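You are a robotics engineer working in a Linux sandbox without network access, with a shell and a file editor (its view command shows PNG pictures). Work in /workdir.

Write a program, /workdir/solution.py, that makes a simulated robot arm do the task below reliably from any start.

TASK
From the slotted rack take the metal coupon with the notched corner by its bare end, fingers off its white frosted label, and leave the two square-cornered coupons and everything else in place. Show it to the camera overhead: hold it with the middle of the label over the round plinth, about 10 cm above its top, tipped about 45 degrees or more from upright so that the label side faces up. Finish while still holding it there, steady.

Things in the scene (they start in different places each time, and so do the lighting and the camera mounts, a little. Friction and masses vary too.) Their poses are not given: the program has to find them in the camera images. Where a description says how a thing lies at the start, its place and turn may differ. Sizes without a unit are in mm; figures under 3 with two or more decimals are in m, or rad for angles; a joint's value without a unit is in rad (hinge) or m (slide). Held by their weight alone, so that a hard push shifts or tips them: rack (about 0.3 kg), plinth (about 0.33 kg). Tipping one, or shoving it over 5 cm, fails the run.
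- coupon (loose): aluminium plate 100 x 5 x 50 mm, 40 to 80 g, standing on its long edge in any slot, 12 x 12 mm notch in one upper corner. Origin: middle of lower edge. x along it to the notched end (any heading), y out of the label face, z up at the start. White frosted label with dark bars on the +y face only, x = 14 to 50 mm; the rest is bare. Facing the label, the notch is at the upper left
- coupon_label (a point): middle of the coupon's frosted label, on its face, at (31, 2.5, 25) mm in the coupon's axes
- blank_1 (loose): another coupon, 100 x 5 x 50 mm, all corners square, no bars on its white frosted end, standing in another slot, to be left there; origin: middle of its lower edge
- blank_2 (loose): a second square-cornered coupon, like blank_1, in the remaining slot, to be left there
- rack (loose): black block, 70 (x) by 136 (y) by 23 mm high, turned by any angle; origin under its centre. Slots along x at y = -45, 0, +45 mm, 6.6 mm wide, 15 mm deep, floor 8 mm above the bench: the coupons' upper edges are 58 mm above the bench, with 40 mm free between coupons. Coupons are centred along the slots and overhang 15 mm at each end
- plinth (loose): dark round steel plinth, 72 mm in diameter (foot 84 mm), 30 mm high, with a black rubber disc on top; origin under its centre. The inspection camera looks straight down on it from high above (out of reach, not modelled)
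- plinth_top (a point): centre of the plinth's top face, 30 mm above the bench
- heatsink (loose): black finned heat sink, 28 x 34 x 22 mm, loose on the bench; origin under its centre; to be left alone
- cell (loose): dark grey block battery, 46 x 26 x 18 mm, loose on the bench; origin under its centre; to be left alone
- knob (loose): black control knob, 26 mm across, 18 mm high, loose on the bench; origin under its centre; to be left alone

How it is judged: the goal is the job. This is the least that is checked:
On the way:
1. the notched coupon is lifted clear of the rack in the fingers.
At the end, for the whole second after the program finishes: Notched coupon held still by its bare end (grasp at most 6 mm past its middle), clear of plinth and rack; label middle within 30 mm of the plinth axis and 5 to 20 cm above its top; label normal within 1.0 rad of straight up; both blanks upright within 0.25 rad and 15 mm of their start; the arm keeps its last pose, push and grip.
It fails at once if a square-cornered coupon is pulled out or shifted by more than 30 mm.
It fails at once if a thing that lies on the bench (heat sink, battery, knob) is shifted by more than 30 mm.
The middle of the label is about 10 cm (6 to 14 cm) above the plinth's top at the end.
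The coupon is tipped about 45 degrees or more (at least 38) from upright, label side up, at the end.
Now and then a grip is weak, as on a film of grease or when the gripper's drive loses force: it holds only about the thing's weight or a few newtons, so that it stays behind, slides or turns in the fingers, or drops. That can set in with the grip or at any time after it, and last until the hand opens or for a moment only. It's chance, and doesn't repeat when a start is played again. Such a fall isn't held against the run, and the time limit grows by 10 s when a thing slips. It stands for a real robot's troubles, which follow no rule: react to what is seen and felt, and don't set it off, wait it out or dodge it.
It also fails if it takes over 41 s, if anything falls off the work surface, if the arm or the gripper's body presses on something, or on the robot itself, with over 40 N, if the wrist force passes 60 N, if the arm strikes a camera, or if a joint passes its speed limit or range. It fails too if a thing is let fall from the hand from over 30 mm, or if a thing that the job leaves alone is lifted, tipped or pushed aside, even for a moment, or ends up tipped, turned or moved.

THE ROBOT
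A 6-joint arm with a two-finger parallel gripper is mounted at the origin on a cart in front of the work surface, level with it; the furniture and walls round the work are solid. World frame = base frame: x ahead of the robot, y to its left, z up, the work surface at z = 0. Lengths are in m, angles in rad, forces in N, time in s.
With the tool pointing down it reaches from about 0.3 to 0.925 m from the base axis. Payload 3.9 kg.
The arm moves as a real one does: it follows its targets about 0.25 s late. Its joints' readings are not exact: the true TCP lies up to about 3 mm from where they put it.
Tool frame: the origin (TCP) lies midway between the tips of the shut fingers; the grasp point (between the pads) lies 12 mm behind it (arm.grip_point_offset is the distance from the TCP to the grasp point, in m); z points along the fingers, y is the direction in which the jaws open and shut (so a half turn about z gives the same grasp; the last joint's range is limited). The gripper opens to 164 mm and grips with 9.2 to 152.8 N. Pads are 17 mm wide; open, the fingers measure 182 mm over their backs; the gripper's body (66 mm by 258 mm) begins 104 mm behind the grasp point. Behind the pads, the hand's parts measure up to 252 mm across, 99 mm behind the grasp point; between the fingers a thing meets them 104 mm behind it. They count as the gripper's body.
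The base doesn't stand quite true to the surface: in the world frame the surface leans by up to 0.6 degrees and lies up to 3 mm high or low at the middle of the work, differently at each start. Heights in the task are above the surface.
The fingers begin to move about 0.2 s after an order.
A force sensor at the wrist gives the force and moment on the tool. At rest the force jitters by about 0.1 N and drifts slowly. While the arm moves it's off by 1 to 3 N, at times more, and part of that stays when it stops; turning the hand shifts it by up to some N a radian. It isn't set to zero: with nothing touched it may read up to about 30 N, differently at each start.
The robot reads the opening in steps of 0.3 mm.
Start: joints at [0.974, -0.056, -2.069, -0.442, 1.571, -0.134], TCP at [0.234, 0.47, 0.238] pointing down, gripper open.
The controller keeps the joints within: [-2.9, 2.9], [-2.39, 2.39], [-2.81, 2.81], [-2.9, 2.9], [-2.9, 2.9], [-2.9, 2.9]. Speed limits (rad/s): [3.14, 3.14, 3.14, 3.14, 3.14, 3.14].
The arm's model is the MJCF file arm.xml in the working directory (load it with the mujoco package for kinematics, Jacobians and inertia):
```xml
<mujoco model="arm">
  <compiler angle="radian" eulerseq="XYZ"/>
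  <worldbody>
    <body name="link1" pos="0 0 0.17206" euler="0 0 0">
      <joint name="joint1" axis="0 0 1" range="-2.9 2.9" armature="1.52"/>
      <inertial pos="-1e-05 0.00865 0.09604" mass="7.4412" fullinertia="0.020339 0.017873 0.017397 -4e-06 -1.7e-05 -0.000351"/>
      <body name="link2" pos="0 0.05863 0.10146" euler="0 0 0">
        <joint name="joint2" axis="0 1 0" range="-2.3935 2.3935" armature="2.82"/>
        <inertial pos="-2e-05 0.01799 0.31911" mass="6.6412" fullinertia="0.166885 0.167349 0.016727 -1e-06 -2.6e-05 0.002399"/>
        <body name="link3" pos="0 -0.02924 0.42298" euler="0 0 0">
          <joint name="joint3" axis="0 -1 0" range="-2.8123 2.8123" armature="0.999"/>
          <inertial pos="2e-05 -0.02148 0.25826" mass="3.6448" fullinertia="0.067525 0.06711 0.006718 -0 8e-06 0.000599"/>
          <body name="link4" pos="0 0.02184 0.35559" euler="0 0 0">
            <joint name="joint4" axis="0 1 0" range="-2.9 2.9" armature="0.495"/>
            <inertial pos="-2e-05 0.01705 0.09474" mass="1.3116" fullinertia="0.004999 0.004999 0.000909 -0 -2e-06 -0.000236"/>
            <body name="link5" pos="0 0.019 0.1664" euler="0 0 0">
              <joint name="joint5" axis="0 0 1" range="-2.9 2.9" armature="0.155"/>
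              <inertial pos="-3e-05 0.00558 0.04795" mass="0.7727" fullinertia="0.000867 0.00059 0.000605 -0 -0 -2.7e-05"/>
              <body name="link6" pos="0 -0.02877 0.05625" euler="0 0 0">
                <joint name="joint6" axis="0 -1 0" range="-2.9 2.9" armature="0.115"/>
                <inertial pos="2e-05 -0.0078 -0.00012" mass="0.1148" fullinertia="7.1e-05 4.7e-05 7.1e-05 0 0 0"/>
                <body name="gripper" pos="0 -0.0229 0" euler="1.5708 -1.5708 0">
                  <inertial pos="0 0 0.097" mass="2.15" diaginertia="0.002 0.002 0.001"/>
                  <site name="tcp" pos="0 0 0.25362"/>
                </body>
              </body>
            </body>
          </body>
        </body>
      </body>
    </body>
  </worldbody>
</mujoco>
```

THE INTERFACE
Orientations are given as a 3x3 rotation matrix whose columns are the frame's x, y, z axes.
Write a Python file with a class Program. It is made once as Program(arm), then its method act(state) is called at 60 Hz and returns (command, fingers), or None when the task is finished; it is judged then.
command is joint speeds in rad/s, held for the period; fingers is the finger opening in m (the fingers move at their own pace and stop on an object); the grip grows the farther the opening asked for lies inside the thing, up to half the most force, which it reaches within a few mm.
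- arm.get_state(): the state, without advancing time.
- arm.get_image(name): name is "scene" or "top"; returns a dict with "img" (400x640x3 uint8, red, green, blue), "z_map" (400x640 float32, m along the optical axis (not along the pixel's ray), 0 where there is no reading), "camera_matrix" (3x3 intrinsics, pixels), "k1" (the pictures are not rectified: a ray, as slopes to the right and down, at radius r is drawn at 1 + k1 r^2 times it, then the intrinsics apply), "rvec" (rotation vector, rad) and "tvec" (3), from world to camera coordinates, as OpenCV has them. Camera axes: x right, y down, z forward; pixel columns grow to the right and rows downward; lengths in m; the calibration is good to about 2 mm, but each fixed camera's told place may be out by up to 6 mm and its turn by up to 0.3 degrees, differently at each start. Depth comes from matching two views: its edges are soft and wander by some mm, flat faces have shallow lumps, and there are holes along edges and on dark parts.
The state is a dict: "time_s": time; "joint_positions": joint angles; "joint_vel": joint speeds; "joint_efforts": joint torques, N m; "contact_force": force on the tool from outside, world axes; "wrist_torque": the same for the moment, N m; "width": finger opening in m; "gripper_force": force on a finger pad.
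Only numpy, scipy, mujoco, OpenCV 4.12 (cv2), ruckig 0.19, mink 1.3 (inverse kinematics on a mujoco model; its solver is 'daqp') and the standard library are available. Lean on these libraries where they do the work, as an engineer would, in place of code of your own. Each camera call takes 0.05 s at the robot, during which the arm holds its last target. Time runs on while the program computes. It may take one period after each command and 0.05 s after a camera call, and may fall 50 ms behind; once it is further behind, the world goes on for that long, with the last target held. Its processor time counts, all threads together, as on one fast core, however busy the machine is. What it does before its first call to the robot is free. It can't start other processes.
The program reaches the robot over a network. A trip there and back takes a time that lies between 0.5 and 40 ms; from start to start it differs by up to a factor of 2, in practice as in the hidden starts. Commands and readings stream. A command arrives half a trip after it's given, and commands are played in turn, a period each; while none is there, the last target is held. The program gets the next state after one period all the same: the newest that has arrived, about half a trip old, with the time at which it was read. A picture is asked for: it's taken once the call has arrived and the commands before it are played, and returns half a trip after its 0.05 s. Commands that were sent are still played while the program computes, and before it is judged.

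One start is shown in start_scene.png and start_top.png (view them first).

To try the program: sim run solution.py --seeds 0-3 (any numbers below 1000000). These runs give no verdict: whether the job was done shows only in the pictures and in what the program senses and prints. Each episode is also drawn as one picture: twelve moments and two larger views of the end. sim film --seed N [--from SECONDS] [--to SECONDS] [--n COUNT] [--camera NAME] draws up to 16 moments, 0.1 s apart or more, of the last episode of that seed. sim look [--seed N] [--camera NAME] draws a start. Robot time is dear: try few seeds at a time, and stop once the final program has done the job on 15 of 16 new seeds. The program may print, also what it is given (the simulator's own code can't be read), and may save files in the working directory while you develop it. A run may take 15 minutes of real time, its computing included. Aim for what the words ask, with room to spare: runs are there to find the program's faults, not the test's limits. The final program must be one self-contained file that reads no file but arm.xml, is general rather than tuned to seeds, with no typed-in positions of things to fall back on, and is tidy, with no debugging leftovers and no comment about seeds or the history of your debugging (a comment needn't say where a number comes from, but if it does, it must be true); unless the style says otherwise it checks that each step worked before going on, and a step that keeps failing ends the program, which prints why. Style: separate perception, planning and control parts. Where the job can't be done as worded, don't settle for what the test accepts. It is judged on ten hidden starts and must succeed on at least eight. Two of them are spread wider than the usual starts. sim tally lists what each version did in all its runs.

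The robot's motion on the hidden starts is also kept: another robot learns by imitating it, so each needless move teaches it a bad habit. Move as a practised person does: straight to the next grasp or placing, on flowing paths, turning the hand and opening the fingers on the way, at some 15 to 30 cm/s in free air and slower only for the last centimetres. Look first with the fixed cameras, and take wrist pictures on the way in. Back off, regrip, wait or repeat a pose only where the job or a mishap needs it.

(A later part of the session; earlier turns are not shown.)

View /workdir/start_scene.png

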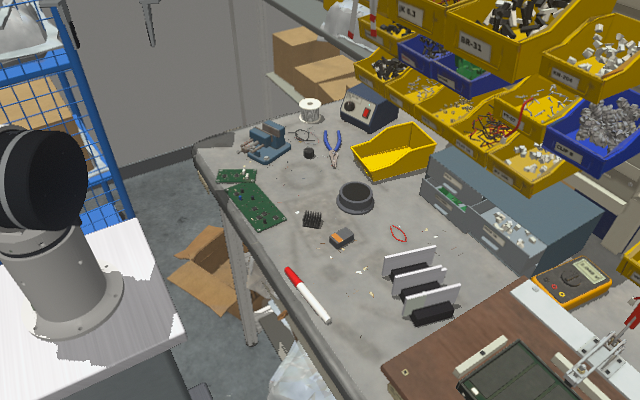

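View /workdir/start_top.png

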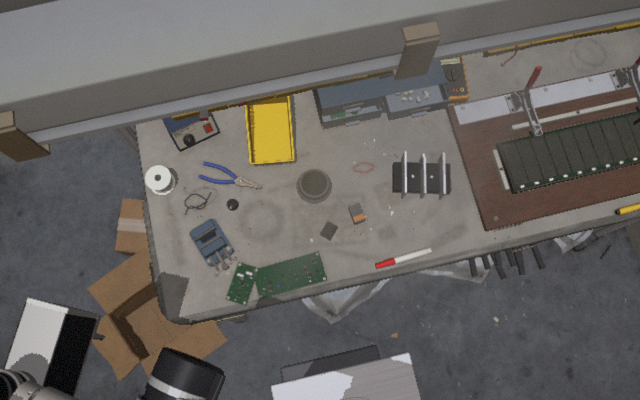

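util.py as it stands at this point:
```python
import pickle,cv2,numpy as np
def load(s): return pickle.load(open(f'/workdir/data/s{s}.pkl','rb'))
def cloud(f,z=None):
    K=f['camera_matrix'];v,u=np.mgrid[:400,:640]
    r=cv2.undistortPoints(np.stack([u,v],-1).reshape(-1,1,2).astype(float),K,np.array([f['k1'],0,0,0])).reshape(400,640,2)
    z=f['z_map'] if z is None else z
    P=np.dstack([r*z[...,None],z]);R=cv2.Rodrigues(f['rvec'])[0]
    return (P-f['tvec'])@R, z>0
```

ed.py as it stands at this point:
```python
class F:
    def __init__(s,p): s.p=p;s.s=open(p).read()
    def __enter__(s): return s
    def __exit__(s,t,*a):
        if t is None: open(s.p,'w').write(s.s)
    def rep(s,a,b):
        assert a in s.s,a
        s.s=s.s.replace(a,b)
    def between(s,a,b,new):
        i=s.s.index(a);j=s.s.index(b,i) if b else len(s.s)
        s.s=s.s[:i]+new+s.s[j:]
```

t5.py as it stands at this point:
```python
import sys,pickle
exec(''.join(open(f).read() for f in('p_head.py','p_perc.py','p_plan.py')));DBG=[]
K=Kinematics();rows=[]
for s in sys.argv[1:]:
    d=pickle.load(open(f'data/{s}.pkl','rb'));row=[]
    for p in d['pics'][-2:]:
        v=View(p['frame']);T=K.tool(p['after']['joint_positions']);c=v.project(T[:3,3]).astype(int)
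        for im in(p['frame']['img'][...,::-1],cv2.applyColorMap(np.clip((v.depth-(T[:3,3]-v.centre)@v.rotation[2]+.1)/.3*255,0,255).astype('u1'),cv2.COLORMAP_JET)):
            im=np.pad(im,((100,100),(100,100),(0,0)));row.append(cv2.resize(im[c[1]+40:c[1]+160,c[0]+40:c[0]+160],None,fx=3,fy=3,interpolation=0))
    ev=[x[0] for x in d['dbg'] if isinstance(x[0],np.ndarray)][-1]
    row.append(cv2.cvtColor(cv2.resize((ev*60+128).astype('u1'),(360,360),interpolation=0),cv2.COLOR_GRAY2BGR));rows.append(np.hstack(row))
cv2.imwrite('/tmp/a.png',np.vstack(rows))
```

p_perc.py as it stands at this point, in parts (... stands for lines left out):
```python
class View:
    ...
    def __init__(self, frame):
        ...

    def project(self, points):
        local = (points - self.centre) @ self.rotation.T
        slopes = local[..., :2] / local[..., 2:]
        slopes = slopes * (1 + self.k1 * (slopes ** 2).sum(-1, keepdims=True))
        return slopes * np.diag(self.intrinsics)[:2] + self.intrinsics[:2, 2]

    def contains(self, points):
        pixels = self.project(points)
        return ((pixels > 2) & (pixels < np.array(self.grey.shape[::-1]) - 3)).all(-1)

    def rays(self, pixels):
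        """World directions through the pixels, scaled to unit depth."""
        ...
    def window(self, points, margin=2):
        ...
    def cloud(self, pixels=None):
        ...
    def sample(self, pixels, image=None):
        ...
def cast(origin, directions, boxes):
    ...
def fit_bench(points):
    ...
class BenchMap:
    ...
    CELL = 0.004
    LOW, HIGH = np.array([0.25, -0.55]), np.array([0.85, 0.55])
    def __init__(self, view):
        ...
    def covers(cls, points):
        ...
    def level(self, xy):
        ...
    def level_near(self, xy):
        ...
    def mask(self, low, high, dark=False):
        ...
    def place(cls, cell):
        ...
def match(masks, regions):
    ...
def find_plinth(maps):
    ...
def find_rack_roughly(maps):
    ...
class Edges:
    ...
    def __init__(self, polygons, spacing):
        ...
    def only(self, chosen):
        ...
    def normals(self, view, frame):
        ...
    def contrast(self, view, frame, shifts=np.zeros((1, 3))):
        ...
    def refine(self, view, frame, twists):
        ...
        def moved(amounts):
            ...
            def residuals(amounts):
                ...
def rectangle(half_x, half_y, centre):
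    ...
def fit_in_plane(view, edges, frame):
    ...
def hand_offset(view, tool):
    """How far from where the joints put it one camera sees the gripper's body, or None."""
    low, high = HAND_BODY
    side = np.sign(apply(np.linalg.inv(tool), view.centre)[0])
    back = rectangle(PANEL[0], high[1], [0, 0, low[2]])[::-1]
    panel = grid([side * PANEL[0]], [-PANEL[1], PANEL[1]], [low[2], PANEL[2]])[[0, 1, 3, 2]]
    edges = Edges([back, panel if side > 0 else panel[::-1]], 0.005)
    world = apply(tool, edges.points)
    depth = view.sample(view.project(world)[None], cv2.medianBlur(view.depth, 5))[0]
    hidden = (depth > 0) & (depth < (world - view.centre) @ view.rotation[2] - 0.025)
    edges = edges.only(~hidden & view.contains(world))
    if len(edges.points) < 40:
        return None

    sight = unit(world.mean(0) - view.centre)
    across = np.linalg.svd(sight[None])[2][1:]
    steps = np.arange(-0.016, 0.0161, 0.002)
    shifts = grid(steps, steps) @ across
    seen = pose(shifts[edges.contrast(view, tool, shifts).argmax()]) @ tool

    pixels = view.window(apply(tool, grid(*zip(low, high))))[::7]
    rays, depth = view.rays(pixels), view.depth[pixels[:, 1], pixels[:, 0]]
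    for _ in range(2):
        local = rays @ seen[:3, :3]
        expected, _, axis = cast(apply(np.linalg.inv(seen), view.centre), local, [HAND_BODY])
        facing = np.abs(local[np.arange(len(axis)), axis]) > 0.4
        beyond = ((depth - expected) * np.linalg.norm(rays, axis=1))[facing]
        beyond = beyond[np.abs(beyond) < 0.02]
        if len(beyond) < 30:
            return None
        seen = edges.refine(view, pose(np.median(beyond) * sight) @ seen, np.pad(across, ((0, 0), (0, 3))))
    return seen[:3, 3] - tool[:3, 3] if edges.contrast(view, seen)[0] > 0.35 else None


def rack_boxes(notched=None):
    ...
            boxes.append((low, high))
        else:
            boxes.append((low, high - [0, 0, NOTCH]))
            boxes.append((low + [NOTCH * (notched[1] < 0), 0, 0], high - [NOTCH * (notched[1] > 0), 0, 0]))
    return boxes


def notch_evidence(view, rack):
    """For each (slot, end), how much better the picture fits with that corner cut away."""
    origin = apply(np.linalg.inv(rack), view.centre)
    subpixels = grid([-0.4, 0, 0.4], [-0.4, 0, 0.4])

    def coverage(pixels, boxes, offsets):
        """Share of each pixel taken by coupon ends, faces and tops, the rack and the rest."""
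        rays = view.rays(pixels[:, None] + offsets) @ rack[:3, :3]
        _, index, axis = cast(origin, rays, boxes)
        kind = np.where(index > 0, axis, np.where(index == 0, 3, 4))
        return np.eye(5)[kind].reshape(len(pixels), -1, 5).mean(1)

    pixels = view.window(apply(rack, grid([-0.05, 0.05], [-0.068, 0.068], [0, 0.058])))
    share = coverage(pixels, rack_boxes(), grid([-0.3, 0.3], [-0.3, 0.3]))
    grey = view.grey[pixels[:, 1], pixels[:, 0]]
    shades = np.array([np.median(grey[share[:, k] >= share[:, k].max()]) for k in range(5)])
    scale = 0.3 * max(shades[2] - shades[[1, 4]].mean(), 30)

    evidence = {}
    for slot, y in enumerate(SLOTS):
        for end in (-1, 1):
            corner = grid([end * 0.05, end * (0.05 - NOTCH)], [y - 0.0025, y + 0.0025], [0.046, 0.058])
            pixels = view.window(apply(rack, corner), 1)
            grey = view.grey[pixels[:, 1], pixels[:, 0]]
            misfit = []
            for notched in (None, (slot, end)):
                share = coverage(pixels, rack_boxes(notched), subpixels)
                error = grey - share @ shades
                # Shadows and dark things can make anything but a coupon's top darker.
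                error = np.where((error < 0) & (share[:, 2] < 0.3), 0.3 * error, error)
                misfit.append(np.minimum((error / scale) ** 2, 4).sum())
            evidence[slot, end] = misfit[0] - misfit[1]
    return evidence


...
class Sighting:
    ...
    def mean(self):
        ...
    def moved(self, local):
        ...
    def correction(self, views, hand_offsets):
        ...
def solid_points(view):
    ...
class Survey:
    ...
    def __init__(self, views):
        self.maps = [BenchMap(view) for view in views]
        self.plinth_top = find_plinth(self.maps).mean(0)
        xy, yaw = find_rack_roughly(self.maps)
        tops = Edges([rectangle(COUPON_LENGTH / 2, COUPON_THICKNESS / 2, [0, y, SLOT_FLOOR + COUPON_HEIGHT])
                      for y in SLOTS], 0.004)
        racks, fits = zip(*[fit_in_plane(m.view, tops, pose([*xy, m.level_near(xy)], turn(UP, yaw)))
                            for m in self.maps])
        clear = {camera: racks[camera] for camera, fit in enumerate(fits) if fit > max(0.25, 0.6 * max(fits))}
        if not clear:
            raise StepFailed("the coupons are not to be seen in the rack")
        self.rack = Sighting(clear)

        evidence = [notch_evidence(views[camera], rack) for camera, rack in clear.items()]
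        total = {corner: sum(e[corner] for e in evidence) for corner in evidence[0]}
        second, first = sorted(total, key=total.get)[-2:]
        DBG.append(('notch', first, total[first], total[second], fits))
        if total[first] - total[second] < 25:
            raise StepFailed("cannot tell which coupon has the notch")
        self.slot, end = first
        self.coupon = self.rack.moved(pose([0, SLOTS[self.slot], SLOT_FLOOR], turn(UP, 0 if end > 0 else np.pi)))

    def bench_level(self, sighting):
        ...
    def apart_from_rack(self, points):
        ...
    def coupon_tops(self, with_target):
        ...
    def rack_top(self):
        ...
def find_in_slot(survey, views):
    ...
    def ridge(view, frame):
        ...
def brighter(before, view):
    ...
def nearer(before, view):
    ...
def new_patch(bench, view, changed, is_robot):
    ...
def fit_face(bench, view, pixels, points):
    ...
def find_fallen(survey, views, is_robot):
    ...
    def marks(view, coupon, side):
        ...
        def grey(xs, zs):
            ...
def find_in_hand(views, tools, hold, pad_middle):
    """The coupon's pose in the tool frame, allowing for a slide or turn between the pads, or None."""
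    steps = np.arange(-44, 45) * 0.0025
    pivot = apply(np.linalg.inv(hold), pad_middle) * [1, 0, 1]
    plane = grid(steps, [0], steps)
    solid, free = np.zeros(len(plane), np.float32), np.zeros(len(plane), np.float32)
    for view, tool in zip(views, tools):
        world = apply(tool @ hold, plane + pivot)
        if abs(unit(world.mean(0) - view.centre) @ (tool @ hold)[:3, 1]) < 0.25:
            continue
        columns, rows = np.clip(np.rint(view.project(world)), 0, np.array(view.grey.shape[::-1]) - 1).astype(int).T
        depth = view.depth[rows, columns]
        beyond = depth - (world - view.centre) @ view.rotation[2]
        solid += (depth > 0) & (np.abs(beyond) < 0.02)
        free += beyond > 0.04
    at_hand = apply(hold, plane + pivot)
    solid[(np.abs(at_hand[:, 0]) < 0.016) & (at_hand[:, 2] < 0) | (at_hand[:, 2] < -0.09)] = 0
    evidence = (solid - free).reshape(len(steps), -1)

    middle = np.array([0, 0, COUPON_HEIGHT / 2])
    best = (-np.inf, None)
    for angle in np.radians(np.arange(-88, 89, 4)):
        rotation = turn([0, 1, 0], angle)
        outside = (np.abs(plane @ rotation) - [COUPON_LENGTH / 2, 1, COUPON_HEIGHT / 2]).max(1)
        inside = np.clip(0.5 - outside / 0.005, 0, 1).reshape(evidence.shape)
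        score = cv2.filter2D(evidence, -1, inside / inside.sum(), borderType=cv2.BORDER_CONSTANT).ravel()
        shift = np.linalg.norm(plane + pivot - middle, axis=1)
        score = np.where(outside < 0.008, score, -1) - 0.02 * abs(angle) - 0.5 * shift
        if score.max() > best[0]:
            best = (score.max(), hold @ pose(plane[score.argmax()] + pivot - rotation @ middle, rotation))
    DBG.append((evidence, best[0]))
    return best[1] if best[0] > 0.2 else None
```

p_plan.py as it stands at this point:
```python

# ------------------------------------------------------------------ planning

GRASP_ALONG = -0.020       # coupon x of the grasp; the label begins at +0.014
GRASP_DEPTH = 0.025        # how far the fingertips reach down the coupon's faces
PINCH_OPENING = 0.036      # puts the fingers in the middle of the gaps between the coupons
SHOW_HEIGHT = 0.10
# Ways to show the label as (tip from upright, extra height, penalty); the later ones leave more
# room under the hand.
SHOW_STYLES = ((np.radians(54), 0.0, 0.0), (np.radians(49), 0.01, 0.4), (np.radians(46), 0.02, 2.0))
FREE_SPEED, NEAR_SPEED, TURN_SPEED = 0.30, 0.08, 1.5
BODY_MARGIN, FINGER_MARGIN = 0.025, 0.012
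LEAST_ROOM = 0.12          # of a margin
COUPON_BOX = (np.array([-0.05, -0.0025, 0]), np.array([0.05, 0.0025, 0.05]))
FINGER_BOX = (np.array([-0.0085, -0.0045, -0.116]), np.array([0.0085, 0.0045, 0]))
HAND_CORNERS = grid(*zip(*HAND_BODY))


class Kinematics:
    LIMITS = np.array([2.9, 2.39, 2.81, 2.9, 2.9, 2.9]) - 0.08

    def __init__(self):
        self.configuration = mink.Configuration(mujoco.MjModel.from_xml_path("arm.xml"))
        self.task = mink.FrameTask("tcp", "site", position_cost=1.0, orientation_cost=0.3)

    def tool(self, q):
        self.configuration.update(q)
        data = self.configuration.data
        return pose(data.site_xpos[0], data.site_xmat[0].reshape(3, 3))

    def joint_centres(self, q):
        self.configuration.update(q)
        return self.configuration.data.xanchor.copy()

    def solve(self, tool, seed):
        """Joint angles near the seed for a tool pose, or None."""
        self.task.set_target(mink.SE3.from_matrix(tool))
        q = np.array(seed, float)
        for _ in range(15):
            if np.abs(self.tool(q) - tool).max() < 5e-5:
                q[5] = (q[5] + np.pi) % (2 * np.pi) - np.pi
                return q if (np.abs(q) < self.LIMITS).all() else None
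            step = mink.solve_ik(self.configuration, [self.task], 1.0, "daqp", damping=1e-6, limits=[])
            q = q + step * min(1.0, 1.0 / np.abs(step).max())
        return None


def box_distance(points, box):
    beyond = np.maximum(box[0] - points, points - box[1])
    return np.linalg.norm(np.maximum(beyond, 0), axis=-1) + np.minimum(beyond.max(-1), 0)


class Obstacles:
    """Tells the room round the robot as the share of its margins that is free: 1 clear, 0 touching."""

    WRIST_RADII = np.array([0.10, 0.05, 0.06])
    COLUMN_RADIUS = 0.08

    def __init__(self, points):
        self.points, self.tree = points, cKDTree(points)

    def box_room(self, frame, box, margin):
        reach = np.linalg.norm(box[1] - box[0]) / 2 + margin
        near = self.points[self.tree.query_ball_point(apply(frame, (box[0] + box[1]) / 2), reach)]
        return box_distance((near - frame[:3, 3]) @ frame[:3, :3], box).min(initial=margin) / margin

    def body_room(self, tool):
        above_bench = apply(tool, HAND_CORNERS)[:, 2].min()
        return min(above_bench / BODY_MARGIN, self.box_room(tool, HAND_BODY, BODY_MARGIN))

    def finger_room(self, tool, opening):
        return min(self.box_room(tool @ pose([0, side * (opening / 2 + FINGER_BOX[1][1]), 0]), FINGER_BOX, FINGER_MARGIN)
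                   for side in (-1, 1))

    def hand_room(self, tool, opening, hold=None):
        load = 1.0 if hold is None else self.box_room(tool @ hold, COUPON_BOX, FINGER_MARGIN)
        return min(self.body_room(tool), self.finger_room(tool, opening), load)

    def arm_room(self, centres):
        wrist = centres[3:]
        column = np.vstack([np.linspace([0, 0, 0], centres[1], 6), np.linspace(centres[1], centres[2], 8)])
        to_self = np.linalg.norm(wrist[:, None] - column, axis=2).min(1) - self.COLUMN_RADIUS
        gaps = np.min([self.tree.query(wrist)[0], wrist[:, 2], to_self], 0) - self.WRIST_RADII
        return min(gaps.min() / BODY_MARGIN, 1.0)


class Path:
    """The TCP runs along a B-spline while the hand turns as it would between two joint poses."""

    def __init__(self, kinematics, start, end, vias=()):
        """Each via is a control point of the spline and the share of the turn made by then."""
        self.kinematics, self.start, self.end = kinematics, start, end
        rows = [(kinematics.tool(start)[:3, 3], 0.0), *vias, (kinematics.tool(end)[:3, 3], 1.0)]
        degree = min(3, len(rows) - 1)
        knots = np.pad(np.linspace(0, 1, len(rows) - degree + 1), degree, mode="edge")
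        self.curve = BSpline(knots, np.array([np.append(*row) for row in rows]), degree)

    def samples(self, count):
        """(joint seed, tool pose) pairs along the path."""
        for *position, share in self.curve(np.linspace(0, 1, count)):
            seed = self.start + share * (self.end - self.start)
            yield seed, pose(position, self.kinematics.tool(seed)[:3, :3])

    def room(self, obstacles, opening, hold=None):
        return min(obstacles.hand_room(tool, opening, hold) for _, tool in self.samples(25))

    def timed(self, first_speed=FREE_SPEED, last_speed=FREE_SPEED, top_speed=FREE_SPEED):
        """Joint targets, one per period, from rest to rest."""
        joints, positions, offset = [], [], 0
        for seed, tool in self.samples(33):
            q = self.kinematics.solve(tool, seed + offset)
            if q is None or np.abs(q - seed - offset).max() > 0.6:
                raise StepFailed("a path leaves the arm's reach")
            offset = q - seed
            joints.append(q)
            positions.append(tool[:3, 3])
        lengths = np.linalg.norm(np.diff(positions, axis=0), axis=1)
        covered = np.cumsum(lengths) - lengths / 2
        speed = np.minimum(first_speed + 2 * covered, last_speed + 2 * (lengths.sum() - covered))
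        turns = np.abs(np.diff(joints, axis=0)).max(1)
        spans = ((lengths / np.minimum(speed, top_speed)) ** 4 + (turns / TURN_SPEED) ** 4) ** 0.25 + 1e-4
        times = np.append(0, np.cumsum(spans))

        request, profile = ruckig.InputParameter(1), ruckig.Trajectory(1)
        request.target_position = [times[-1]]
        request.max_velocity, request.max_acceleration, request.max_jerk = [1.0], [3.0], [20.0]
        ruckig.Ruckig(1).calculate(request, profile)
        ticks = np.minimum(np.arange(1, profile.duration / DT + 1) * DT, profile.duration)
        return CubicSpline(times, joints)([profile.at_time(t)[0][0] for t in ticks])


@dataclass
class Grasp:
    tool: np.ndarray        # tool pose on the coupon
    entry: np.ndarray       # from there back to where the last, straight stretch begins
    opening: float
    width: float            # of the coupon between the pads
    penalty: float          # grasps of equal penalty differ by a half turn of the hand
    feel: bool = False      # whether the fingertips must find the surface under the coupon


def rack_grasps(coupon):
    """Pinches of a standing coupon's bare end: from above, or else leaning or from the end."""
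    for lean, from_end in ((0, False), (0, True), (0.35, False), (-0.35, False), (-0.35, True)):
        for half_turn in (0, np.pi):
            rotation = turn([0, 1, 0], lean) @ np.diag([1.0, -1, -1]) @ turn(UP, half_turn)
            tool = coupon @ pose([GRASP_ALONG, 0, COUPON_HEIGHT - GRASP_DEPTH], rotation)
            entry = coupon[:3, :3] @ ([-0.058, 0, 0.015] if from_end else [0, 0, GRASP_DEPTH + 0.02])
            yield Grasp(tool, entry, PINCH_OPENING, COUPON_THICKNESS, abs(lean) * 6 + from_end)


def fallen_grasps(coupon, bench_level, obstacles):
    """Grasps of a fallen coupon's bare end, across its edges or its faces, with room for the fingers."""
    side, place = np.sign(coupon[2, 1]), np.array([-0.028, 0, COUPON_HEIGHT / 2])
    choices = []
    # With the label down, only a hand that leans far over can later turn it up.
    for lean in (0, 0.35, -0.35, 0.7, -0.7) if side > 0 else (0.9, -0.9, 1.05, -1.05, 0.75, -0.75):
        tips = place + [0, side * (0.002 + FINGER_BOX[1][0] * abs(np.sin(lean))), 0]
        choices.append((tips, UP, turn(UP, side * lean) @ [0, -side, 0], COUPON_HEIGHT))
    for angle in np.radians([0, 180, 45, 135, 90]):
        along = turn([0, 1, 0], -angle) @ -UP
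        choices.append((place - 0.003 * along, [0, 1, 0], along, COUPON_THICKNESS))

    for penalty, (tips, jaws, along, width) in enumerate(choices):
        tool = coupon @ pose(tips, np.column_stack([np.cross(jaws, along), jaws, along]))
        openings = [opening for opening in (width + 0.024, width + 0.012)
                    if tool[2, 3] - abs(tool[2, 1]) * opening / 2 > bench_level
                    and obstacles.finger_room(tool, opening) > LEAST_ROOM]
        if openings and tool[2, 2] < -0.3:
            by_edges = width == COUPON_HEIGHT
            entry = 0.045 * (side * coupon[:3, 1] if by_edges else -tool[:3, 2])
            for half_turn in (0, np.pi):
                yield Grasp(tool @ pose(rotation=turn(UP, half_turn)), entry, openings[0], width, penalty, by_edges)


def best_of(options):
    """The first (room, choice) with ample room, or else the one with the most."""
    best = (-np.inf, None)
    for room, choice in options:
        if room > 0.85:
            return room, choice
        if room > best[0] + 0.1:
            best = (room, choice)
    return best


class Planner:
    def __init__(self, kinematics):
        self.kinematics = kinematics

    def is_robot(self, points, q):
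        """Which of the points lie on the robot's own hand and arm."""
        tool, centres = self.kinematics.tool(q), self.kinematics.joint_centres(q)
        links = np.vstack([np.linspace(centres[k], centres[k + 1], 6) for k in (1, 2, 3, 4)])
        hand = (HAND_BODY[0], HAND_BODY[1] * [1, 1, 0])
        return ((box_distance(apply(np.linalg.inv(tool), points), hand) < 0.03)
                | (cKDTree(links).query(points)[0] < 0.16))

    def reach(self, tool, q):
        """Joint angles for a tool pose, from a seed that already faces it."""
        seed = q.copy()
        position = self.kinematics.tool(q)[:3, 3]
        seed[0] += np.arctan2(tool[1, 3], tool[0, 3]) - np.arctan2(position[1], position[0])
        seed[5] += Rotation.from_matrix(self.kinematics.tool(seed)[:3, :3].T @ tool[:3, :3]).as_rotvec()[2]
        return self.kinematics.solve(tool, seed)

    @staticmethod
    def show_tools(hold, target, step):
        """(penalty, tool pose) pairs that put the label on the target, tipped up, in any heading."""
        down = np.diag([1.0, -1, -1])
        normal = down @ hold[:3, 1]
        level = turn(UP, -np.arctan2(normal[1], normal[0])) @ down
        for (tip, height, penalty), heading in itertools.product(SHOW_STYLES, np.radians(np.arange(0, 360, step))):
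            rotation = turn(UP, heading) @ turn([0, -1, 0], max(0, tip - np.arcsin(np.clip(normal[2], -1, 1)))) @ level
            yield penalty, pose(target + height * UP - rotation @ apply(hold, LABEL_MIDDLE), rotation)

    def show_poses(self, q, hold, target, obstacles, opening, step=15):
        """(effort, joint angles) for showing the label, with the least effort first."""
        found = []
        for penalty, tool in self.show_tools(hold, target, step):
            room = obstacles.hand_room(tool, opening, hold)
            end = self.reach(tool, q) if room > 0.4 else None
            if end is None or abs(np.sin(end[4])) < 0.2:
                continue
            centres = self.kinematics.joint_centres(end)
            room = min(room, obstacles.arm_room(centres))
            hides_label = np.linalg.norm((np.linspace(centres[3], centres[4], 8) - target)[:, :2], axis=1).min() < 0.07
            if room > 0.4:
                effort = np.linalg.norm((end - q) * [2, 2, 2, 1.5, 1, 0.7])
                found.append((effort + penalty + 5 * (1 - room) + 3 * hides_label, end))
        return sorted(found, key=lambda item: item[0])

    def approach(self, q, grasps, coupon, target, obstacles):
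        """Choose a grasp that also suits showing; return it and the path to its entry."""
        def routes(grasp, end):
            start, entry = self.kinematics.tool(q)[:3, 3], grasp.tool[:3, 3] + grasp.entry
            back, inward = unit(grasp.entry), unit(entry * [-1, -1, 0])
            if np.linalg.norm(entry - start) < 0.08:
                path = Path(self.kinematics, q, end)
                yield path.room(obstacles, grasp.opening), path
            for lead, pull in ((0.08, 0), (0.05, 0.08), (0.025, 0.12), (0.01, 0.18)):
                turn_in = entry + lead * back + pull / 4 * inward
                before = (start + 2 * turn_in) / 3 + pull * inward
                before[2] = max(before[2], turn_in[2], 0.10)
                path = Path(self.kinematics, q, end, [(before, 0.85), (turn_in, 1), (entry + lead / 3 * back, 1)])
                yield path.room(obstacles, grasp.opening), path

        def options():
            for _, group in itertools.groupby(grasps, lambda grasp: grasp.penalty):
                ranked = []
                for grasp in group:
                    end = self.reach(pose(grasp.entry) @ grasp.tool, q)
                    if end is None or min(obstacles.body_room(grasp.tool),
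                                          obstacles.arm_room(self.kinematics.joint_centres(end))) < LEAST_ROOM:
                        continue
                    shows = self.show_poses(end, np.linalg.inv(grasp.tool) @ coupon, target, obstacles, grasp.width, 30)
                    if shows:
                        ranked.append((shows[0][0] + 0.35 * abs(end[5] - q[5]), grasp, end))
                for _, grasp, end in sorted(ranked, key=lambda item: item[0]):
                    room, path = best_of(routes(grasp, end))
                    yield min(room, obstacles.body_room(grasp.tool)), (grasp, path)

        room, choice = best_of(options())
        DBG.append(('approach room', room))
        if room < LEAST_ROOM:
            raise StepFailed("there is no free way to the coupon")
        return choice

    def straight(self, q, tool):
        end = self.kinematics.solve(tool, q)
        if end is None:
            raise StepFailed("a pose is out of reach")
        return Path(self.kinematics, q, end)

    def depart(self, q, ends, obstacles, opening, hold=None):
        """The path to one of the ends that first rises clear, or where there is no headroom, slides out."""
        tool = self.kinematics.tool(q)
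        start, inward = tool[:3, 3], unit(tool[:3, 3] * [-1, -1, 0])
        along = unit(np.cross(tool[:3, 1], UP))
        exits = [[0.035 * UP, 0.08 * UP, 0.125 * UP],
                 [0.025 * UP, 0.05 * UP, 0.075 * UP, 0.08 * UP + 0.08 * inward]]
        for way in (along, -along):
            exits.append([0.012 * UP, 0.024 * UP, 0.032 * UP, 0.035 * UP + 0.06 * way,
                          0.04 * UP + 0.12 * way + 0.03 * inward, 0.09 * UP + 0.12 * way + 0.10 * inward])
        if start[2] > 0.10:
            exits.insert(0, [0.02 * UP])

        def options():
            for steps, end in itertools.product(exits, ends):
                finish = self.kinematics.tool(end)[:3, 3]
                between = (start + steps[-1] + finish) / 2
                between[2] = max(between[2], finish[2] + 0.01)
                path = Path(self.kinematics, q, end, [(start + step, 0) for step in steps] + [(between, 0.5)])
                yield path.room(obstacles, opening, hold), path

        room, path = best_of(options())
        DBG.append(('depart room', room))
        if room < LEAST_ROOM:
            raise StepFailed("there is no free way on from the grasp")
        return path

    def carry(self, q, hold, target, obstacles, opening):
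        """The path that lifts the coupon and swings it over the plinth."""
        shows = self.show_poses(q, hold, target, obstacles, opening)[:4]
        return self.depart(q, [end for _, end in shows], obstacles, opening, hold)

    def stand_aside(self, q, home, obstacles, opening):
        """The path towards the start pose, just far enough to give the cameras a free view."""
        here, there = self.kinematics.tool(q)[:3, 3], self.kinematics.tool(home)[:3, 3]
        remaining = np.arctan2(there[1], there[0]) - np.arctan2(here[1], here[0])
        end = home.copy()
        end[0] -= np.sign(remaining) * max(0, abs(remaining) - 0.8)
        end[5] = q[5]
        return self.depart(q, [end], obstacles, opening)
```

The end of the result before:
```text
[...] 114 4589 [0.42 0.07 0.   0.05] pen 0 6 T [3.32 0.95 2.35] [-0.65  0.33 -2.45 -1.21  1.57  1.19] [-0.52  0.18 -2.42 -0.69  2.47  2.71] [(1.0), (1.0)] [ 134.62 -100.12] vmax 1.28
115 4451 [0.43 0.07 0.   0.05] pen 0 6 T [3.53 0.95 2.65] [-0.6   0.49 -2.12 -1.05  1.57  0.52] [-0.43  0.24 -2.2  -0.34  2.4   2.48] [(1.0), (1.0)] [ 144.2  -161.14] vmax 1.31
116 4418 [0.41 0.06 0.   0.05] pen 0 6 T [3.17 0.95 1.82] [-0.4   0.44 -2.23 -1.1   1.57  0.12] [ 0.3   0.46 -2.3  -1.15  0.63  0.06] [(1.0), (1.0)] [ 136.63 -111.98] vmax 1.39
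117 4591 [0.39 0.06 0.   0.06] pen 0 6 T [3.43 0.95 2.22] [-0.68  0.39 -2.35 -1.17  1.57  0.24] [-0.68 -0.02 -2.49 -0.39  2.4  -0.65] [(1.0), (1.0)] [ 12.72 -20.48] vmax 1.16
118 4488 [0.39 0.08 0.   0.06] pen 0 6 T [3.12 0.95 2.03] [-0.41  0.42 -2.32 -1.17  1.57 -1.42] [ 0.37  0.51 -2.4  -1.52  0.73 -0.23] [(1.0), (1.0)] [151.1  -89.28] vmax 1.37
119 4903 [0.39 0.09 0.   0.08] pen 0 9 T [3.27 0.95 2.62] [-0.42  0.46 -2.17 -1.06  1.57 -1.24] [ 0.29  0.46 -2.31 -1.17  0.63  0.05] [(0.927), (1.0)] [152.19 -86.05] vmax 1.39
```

```bash
cd /workdir; cat > t8.py <<'E'
import sys
exec(''.join(open(f).read() for f in('p_head.py','p_perc.py','p_plan.py')));DBG=[]
from util import load
np.set_printoptions(precision=0,suppress=True,linewidth=200)
tiles=[]
for s in sys.argv[1:]:
    d=load(s);V=[View(d[n][0]) for n in CAMERAS];S=Survey(V);print(s,DBG[-1])
    for k,v in enumerate(V):
        f=S.rack.frames.get(k,S.rack.mean());print('   ',np.array(list(notch_evidence(v,f).values())))
        c=v.project(apply(f,[0,0,.03])).astype(int)
        a=cv2.resize(d[CAMERAS[k]][0]['img'][c[1]-48:c[1]+48,c[0]-48:c[0]+48,::-1],None,fx=5,fy=5,interpolation=0)
        px=lambda F,p:((v.project(apply(F,p))-c+48.5)*5).astype(np.int32)
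        for y in SLOTS:
            for p in px(f,rectangle(.05,.0025,[0,y,.058])): cv2.circle(a,tuple(map(int,p)),1,(0,0,255))
        cv2.circle(a,tuple(map(int,px(S.coupon.frames.get(k,S.coupon.mean()),[.044,0,.044]))),35,(255,0,0))
        tiles.append(a)
cv2.imwrite('/tmp/a.png',np.vstack([np.hstack(tiles[i:i+4]) for i in range(0,len(tiles),4)]))
E
python t8.py 102 106 110 117 111 113
```

View /tmp/a.png

```text
102 ('notch', (0, -1), np.float64(6.907608140945399), np.float64(-130.91954318080636), (np.float32(0.8463144), np.float32(0.88387054)))
    [  -5.  -95. -155.  -83. -171. -127.]
    [ 12. -56. -33. -48. -27. -49.]
106 ('notch', (0, -1), np.float64(68.12589210947473), np.float64(-174.44594528055285), (np.float32(0.88145304), np.float32(0.89509326)))
    [  47. -150. -128. -161. -140. -182.]
    [ 21. -49. -46. -58. -37. -49.]
110 ('notch', (2, 1), np.float64(53.64098992787592), np.float64(-125.58577759805303), (np.float32(0.84110934), np.float32(0.79815084)))
    [-136.  -98. -129.  -88.  -98.   60.]
    [-53. -28. -46. -44. -31.  -6.]
117 ('notch', (1, -1), np.float64(12.718675842312447), np.float64(-20.48157411690501), (np.float32(0.48972565), np.float32(0.9275859)))
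    [-57. -13. -43.  -1. -59. -39.]
    [-22. -42.  13. -28. -20. -40.]
111 ('notch', (0, 1), np.float64(129.42169142960998), np.float64(-51.52823298330114), (np.float32(0.6291831), np.float32(0.61375135)))
    [-126.   72. -120.  -83. -118.  -48.]
    [-68.  58. -57. -46. -53.  -4.]
113 ('notch', (0, 1), np.float64(104.61287345191448), np.float64(-90.92630984238642), (np.float32(0.87418526), np.float32(0.886851)))
    [-100.   43. -104.  -46. -100.  -37.]
    [-62.  62. -54. -56. -57. -54.]
```

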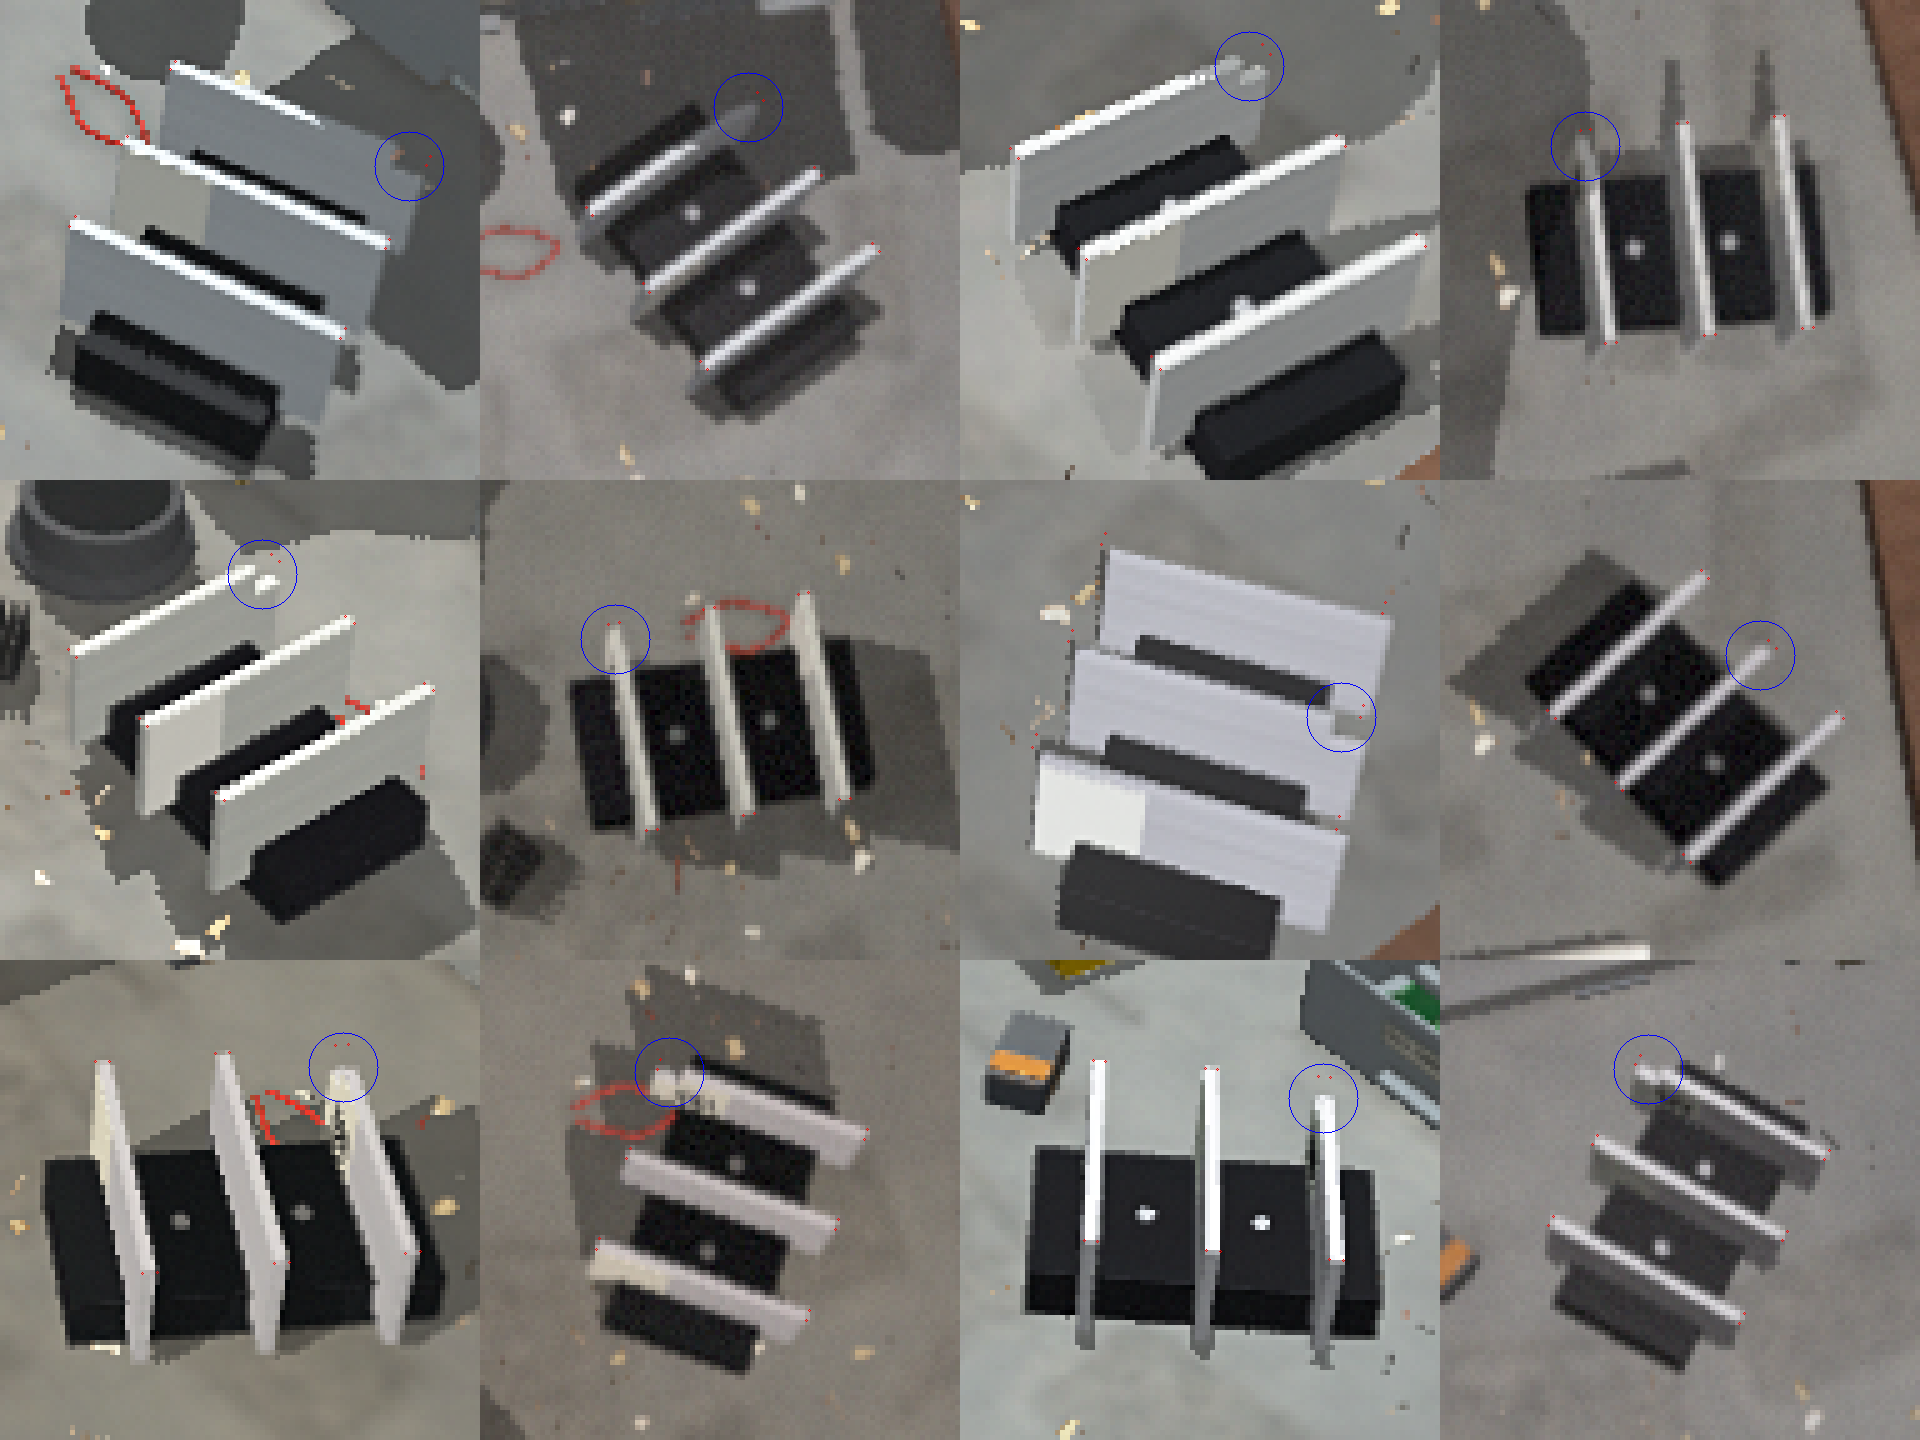

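```bash
cd /workdir; cp p_perc.py p_perc_old.py; python - <<'E'
from ed import F
with F('p_perc.py') as f:
    f.between('def notch_evidence','@dataclass\nclass Sighting','''END, FACE, TOP, BLOCK, BENCH = range(5)


def rack_surfaces(view, rack, pixels, notched=None):
    """Which kind of surface each pixel should show, and at what depth."""
    depth, index, axis = cast(apply(np.linalg.inv(rack), view.centre), view.rays(pixels) @ rack[:3, :3],
                              rack_boxes(notched))
    return np.where(index > 0, axis, np.where(index == 0, BLOCK, BENCH)), depth


def fit_rack(view, rough):
    """The rack's pose and fit in one picture, from its black outline and its coupons' bright tops."""
    outlines = [rectangle(*RACK_HALF, [0, 0, z])[::-1] for z in (0, RACK_HEIGHT)]
    for y in SLOTS:
        outlines.append(rectangle(RACK_HALF[0], COUPON_THICKNESS / 2, [0, y, RACK_HEIGHT]))
        outlines.append(rectangle(COUPON_LENGTH / 2, COUPON_THICKNESS / 2, [0, y, SLOT_FLOOR + COUPON_HEIGHT]))
    edges = Edges(outlines, 0.004)
    world = apply(rough, edges.points)
    pixels, normals = view.project(world), edges.normals(view, rough)
    lightness = np.array([1, 1, 2, 0, 1])
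    bright, dark = (lightness[rack_surfaces(view, rough, pixels + side * normals)[0]] for side in (-1, 1))
    visible = rack_surfaces(view, rough, pixels)[1] > view.depth_of(world) - 0.002
    return fit_in_plane(view, edges.only(visible & (bright > dark)), rough)


def notch_evidence(view, rack):
    """For each (slot, end), how much better the picture fits with that corner cut away."""
    subpixels = grid([-0.4, 0, 0.4], [-0.4, 0, 0.4])

    def misfit(pixels, notched):
        """What is left of the picture's greys once each kind of surface is given its best shade."""
        kinds = rack_surfaces(view, rack, pixels[:, None] + subpixels, notched)[0]
        share = np.eye(5)[kinds].reshape(len(pixels), -1, 5).mean(1)
        grey = np.log(view.grey[pixels[:, 1], pixels[:, 0]] + 60)
        weight = np.ones(len(grey))
        for _ in range(4):
            shades = np.linalg.lstsq(share * weight[:, None], grey * weight, rcond=1e-3)[0]
            error = ((grey - share @ shades) / 0.05) ** 2
            weight = (1 + error) ** -0.5
        return np.log1p(error).sum()

    evidence = {}
    for (slot, y), end in itertools.product(enumerate(SLOTS), (-1, 1)):
        corner = grid(end * np.array([0.03, 0.05]), [y - 0.0025, y + 0.0025], [0.043, 0.058])
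        pixels = view.window(apply(rack, corner), 2)
        evidence[slot, end] = misfit(pixels, None) - misfit(pixels, (slot, end))
    return evidence


''')
    f.rep('''    def contains(self''','''    def depth_of(self, points):
        return (points - self.centre) @ self.rotation[2]

    def contains(self''')
    f.rep("(world - view.centre) @ view.rotation[2]","view.depth_of(world)")
    f.between('        tops = Edges([rect','        clear =','''        racks, fits = zip(*[fit_rack(m.view, pose([*xy, m.level_near(xy)], turn(UP, yaw))) for m in self.maps])
''')
E
cat > t9.py <<'E'
import sys,glob,pickle,time
O={};exec(''.join(open(f).read() for f in('p_head.py','p_perc_old.py')),O)
exec(''.join(open(f).read() for f in('p_head.py','p_perc.py','p_plan.py')));DBG=[]
np.set_printoptions(precision=1,suppress=True,linewidth=200)
def starts():
    for p in sorted(glob.glob('data/s*.pkl'),key=lambda p:int(p[6:-4])):
        d=pickle.load(open(p,'rb'));yield p[5:-4],[d[n][0] for n in CAMERAS]
    for p in sorted(glob.glob('data/r*.pkl')):
        if int(p[6:-4])>11: yield p[5:-4],[x['frame'] for x in pickle.load(open(p,'rb'))['pics'][:2]]
for s,fr in starts():
    V=[View(f) for f in fr];M=[BenchMap(v) for v in V];xy,yaw=find_rack_roughly(M)
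    F=[fit_rack(m.view,pose([*xy,m.level_near(xy)],turn(UP,yaw))) for m in M]
    tops=Edges([rectangle(.05,.0025,[0,y,.058]) for y in SLOTS],.004)
    G=[fit_in_plane(m.view,tops,pose([*xy,m.level_near(xy)],turn(UP,yaw))) for m in M]
    e=np.array([list(notch_evidence(v,f[0]).values()) for v,f in zip(V,F)]);o=np.array([list(O['notch_evidence'](v,f[0]).values()) for v,f in zip(V,F)])
    k=e.sum(0).argmax();mg=lambda x:np.array([x[k],np.delete(x,k).max()]).round()
    print(s,'fit %.2f %.2f'%(F[0][1],F[1][1]),'vs tops',*[(np.linalg.inv(g[0])@f[0])[:2,3]*1e3 for f,g in zip(F,G)],'dyaw %.1f'%np.degrees(Rotation.from_matrix(F[0][0][:3,:3].T@F[1][0][:3,:3]).as_rotvec()[2]),k,'new',mg(e[0]),mg(e[1]),mg(e.sum(0)),'old',mg(o.sum(0)))
E
OMP_NUM_THREADS=1 python t9.py
```

```text
s0 fit 0.91 0.93 vs tops [-1.1 -0.2] [-0.9  0.4] dyaw 0.0 0 new [123. -52.] [ 59. -53.] [ 182. -118.] old [ 173. -122.]
s1 fit 0.86 0.93 vs tops [0.6 0.3] [ 0.5 -0. ] dyaw 0.1 3 new [ 193. -130.] [ 35. -30.] [ 228. -166.] old [ 195. -160.]
s2 fit 0.93 0.91 vs tops [-0.1 -0.1] [-0.4  0.3] dyaw -0.5 0 new [ 86. -49.] [ 61. -47.] [147. -98.] old [ 110. -100.]
s3 fit 0.92 0.88 vs tops [ 0.4 -0.3] [-0.5  0.1] dyaw -0.1 1 new [ 70. -82.] [ 49. -50.] [ 119. -131.] old [ 120. -110.]
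s4 fit 0.90 0.91 vs tops [-0.7 -0.2] [-0.5  0.3] dyaw -0.5 2 new [131. -69.] [ 65. -55.] [ 196. -124.] old [ 166. -122.]
s5 fit 0.88 0.94 vs tops [0.1 0.2] [ 0.6 -0.2] dyaw -0.2 0 new [ 158. -140.] [ 41. -14.] [ 199. -191.] old [ 188. -143.]
s6 fit 0.92 0.95 vs tops [0.4 0.4] [0.7 0.2] dyaw 0.3 0 new [  96. -110.] [ 13. -19.] [ 109. -132.] old [ 110. -116.]
s7 fit 0.88 0.92 vs tops [-0.8  0.3] [1.4 0.1] dyaw 0.2 4 new [131. -75.] [ 35. -43.] [ 166. -118.] old [134. -93.]
s8 fit 0.88 0.96 vs tops [-0.3  0.3] [ 0.2 -0.1] dyaw -0.3 5 new [ 104. -112.] [  9. -13.] [ 113. -142.] old [ 136. -126.]
s9 fit 0.91 0.94 vs tops [0.4 0.3] [0.3 0.4] dyaw 0.1 3 new [ 134. -124.] [ 50. -41.] [ 183. -205.] old [ 190. -169.]
s10 fit 0.87 0.92 vs tops [-0.2  0.3] [1.2 0.5] dyaw -0.1 0 new [111. -78.] [ 42. -57.] [ 153. -135.] old [ 142. -123.]
s11 fit 0.94 0.94 vs tops [-0.2 -0.3] [-0.5  0.2] dyaw -0.2 4 new [ 55. -83.] [ 36. -51.] [  92. -138.] old [  68. -122.]
s100 fit 0.91 0.84 vs tops [-0.2 -0.3] [-0.7 -0.2] dyaw 0.2 0 new [ 182. -103.] [ 54. -17.] [ 235. -126.] old [178. -81.]
s101 fit 0.87 0.93 vs tops [ 0.3 -0.3] [-0.2  0.3] dyaw -0.3 1 new [ 79. -89.] [ 56. -48.] [ 135. -151.] old [ 130. -137.]
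s102 fit 0.90 0.86 vs tops [0.2 0.3] [ 0.5 -0.2] dyaw 0.4 0 new [  82. -114.] [ 18. -29.] [ 100. -168.] old [  -3. -135.]
s103 fit 0.93 0.91 vs tops [-0.4  0.1] [0.8 0.2] dyaw -0.2 3 new [ 69. -66.] [ 51. -51.] [ 120. -118.] old [ 120. -116.]
s104 fit 0.95 0.92 vs tops [-0.1  0.1] [-0.2  0.6] dyaw 0.0 0 new [ 62. -42.] [ 54. -57.] [ 116. -107.] old [ 156. -107.]
s105 fit 0.88 0.95 vs tops [0.3 0.4] [0.2 0.2] dyaw -0.1 4 new [ 128. -118.] [ 37. -18.] [ 165. -142.] old [146. -99.]
s106 fit 0.92 0.92 vs tops [-0.6  0.3] [-0.7 -0.3] dyaw -0.0 0 new [  86. -130.] [ 27. -29.] [ 113. -160.] old [  69. -172.]
s107 fit 0.82 0.93 vs tops [0.  0.2] [0.2 0.4] dyaw 0.0 3 new [ 103. -100.] [ 46. -36.] [ 149. -154.] old [ 152. -131.]
s108 fit 0.93 0.96 vs tops [-0.2  0.4] [-0.2 -0.1] dyaw 0.1 2 new [ 128. -145.] [ 17. -17.] [ 145. -180.] old [ 131. -139.]
s109 fit 0.82 0.93 vs tops [-0.4  0.3] [-0.3  0.1] dyaw -0.1 2 new [ 203. -141.] [ 51. -45.] [ 254. -200.] old [ 182. -176.]
s110 fit 0.90 0.88 vs tops [ 0.4 -0.3] [ 0.7 -0.1] dyaw 0.1 5 new [ 64. -84.] [  4. -29.] [  68. -113.] old [  63. -126.]
s111 fit 0.78 0.80 vs tops [0.4 0.1] [-0.   0.4] dyaw -0.8 1 new [ 66. -50.] [ 30. -41.] [ 96. -93.] old [119. -62.]
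s112 fit 0.92 0.92 vs tops [ 0.  -0.3] [-0.1  0.2] dyaw -0.5 0 new [114. -72.] [ 54. -55.] [ 167. -137.] old [ 176. -124.]
s113 fit 0.92 0.88 vs tops [-0.5 -0.1] [-0.4  0.2] dyaw -0.1 1 new [ 34. -35.] [ 70. -53.] [104. -88.] old [101. -94.]
s114 fit 0.85 0.91 vs tops [-0.4  0.2] [0.2 0.1] dyaw -0.0 5 new [ 72. -80.] [ 38. -36.] [ 110. -142.] old [ 133. -105.]
s115 fit 0.88 0.96 vs tops [-0.1  0.5] [-0.5 -0.1] dyaw -0.1 1 new [ 109. -149.] [ 23. -17.] [ 132. -185.] old [ 159. -158.]
s116 fit 0.91 0.95 vs tops [0.3 0.2] [0.2 0. ] dyaw -0.2 1 new [  90. -132.] [ 19. -15.] [ 109. -147.] old [ 137. -112.]
s117 fit 0.67 0.94 vs tops [0.4 0.4] [-0.  0.] dyaw 0.0 2 new [ 86. -82.] [  9. -15.] [  95. -110.] old [  94. -105.]
s118 fit 0.90 0.93 vs tops [-0.7  0.2] [0.2 0.3] dyaw -0.3 4 new [138. -50.] [ 40. -53.] [ 177. -104.] old [ 157. -115.]
s119 fit 0.94 0.91 vs tops [-0.5  0. ] [-0.9  0.2] dyaw 0.0 2 new [105. -29.] [ 53. -60.] [158. -91.] old [ 160. -100.]
r12 fit 0.93 0.90 vs tops [-0.3  0.1] [0.7 0. ] dyaw -0.7 2 new [172. -87.] [ 54. -26.] [ 227. -113.] old [ 152. -104.]
r13 fit 0.90 0.93 vs tops [-0.1  0.3] [ 0.5 -0.2] dyaw -0.0 2 new [ 177. -149.] [ 23. -30.] [ 200. -193.] old [ 203. -181.]
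r14 fit 0.82 0.95 vs tops [0.3 0.2] [-0.5  0.2] dyaw -0.4 5 new [221. -81.] [  7. -16.] [228. -99.] old [ 151. -102.]
r15 fit 0.94 0.83 vs tops [0.4 0. ] [-0.5  0.3] dyaw 0.0 0 new [114. -55.] [ 52. -47.] [ 166. -121.] old [ 156. -118.]
r16 fit 0.88 0.94 vs tops [-0.3  0.4] [ 0.1 -0.3] dyaw -0.0 2 new [ 182. -129.] [ 47. -10.] [ 229. -162.] old [ 173. -117.]
r17 fit 0.90 0.94 vs tops [0.1 0.5] [ 0.5 -0.2] dyaw -0.0 4 new [ 131. -108.] [ 19. -32.] [ 150. -147.] old [ 166. -140.]
```

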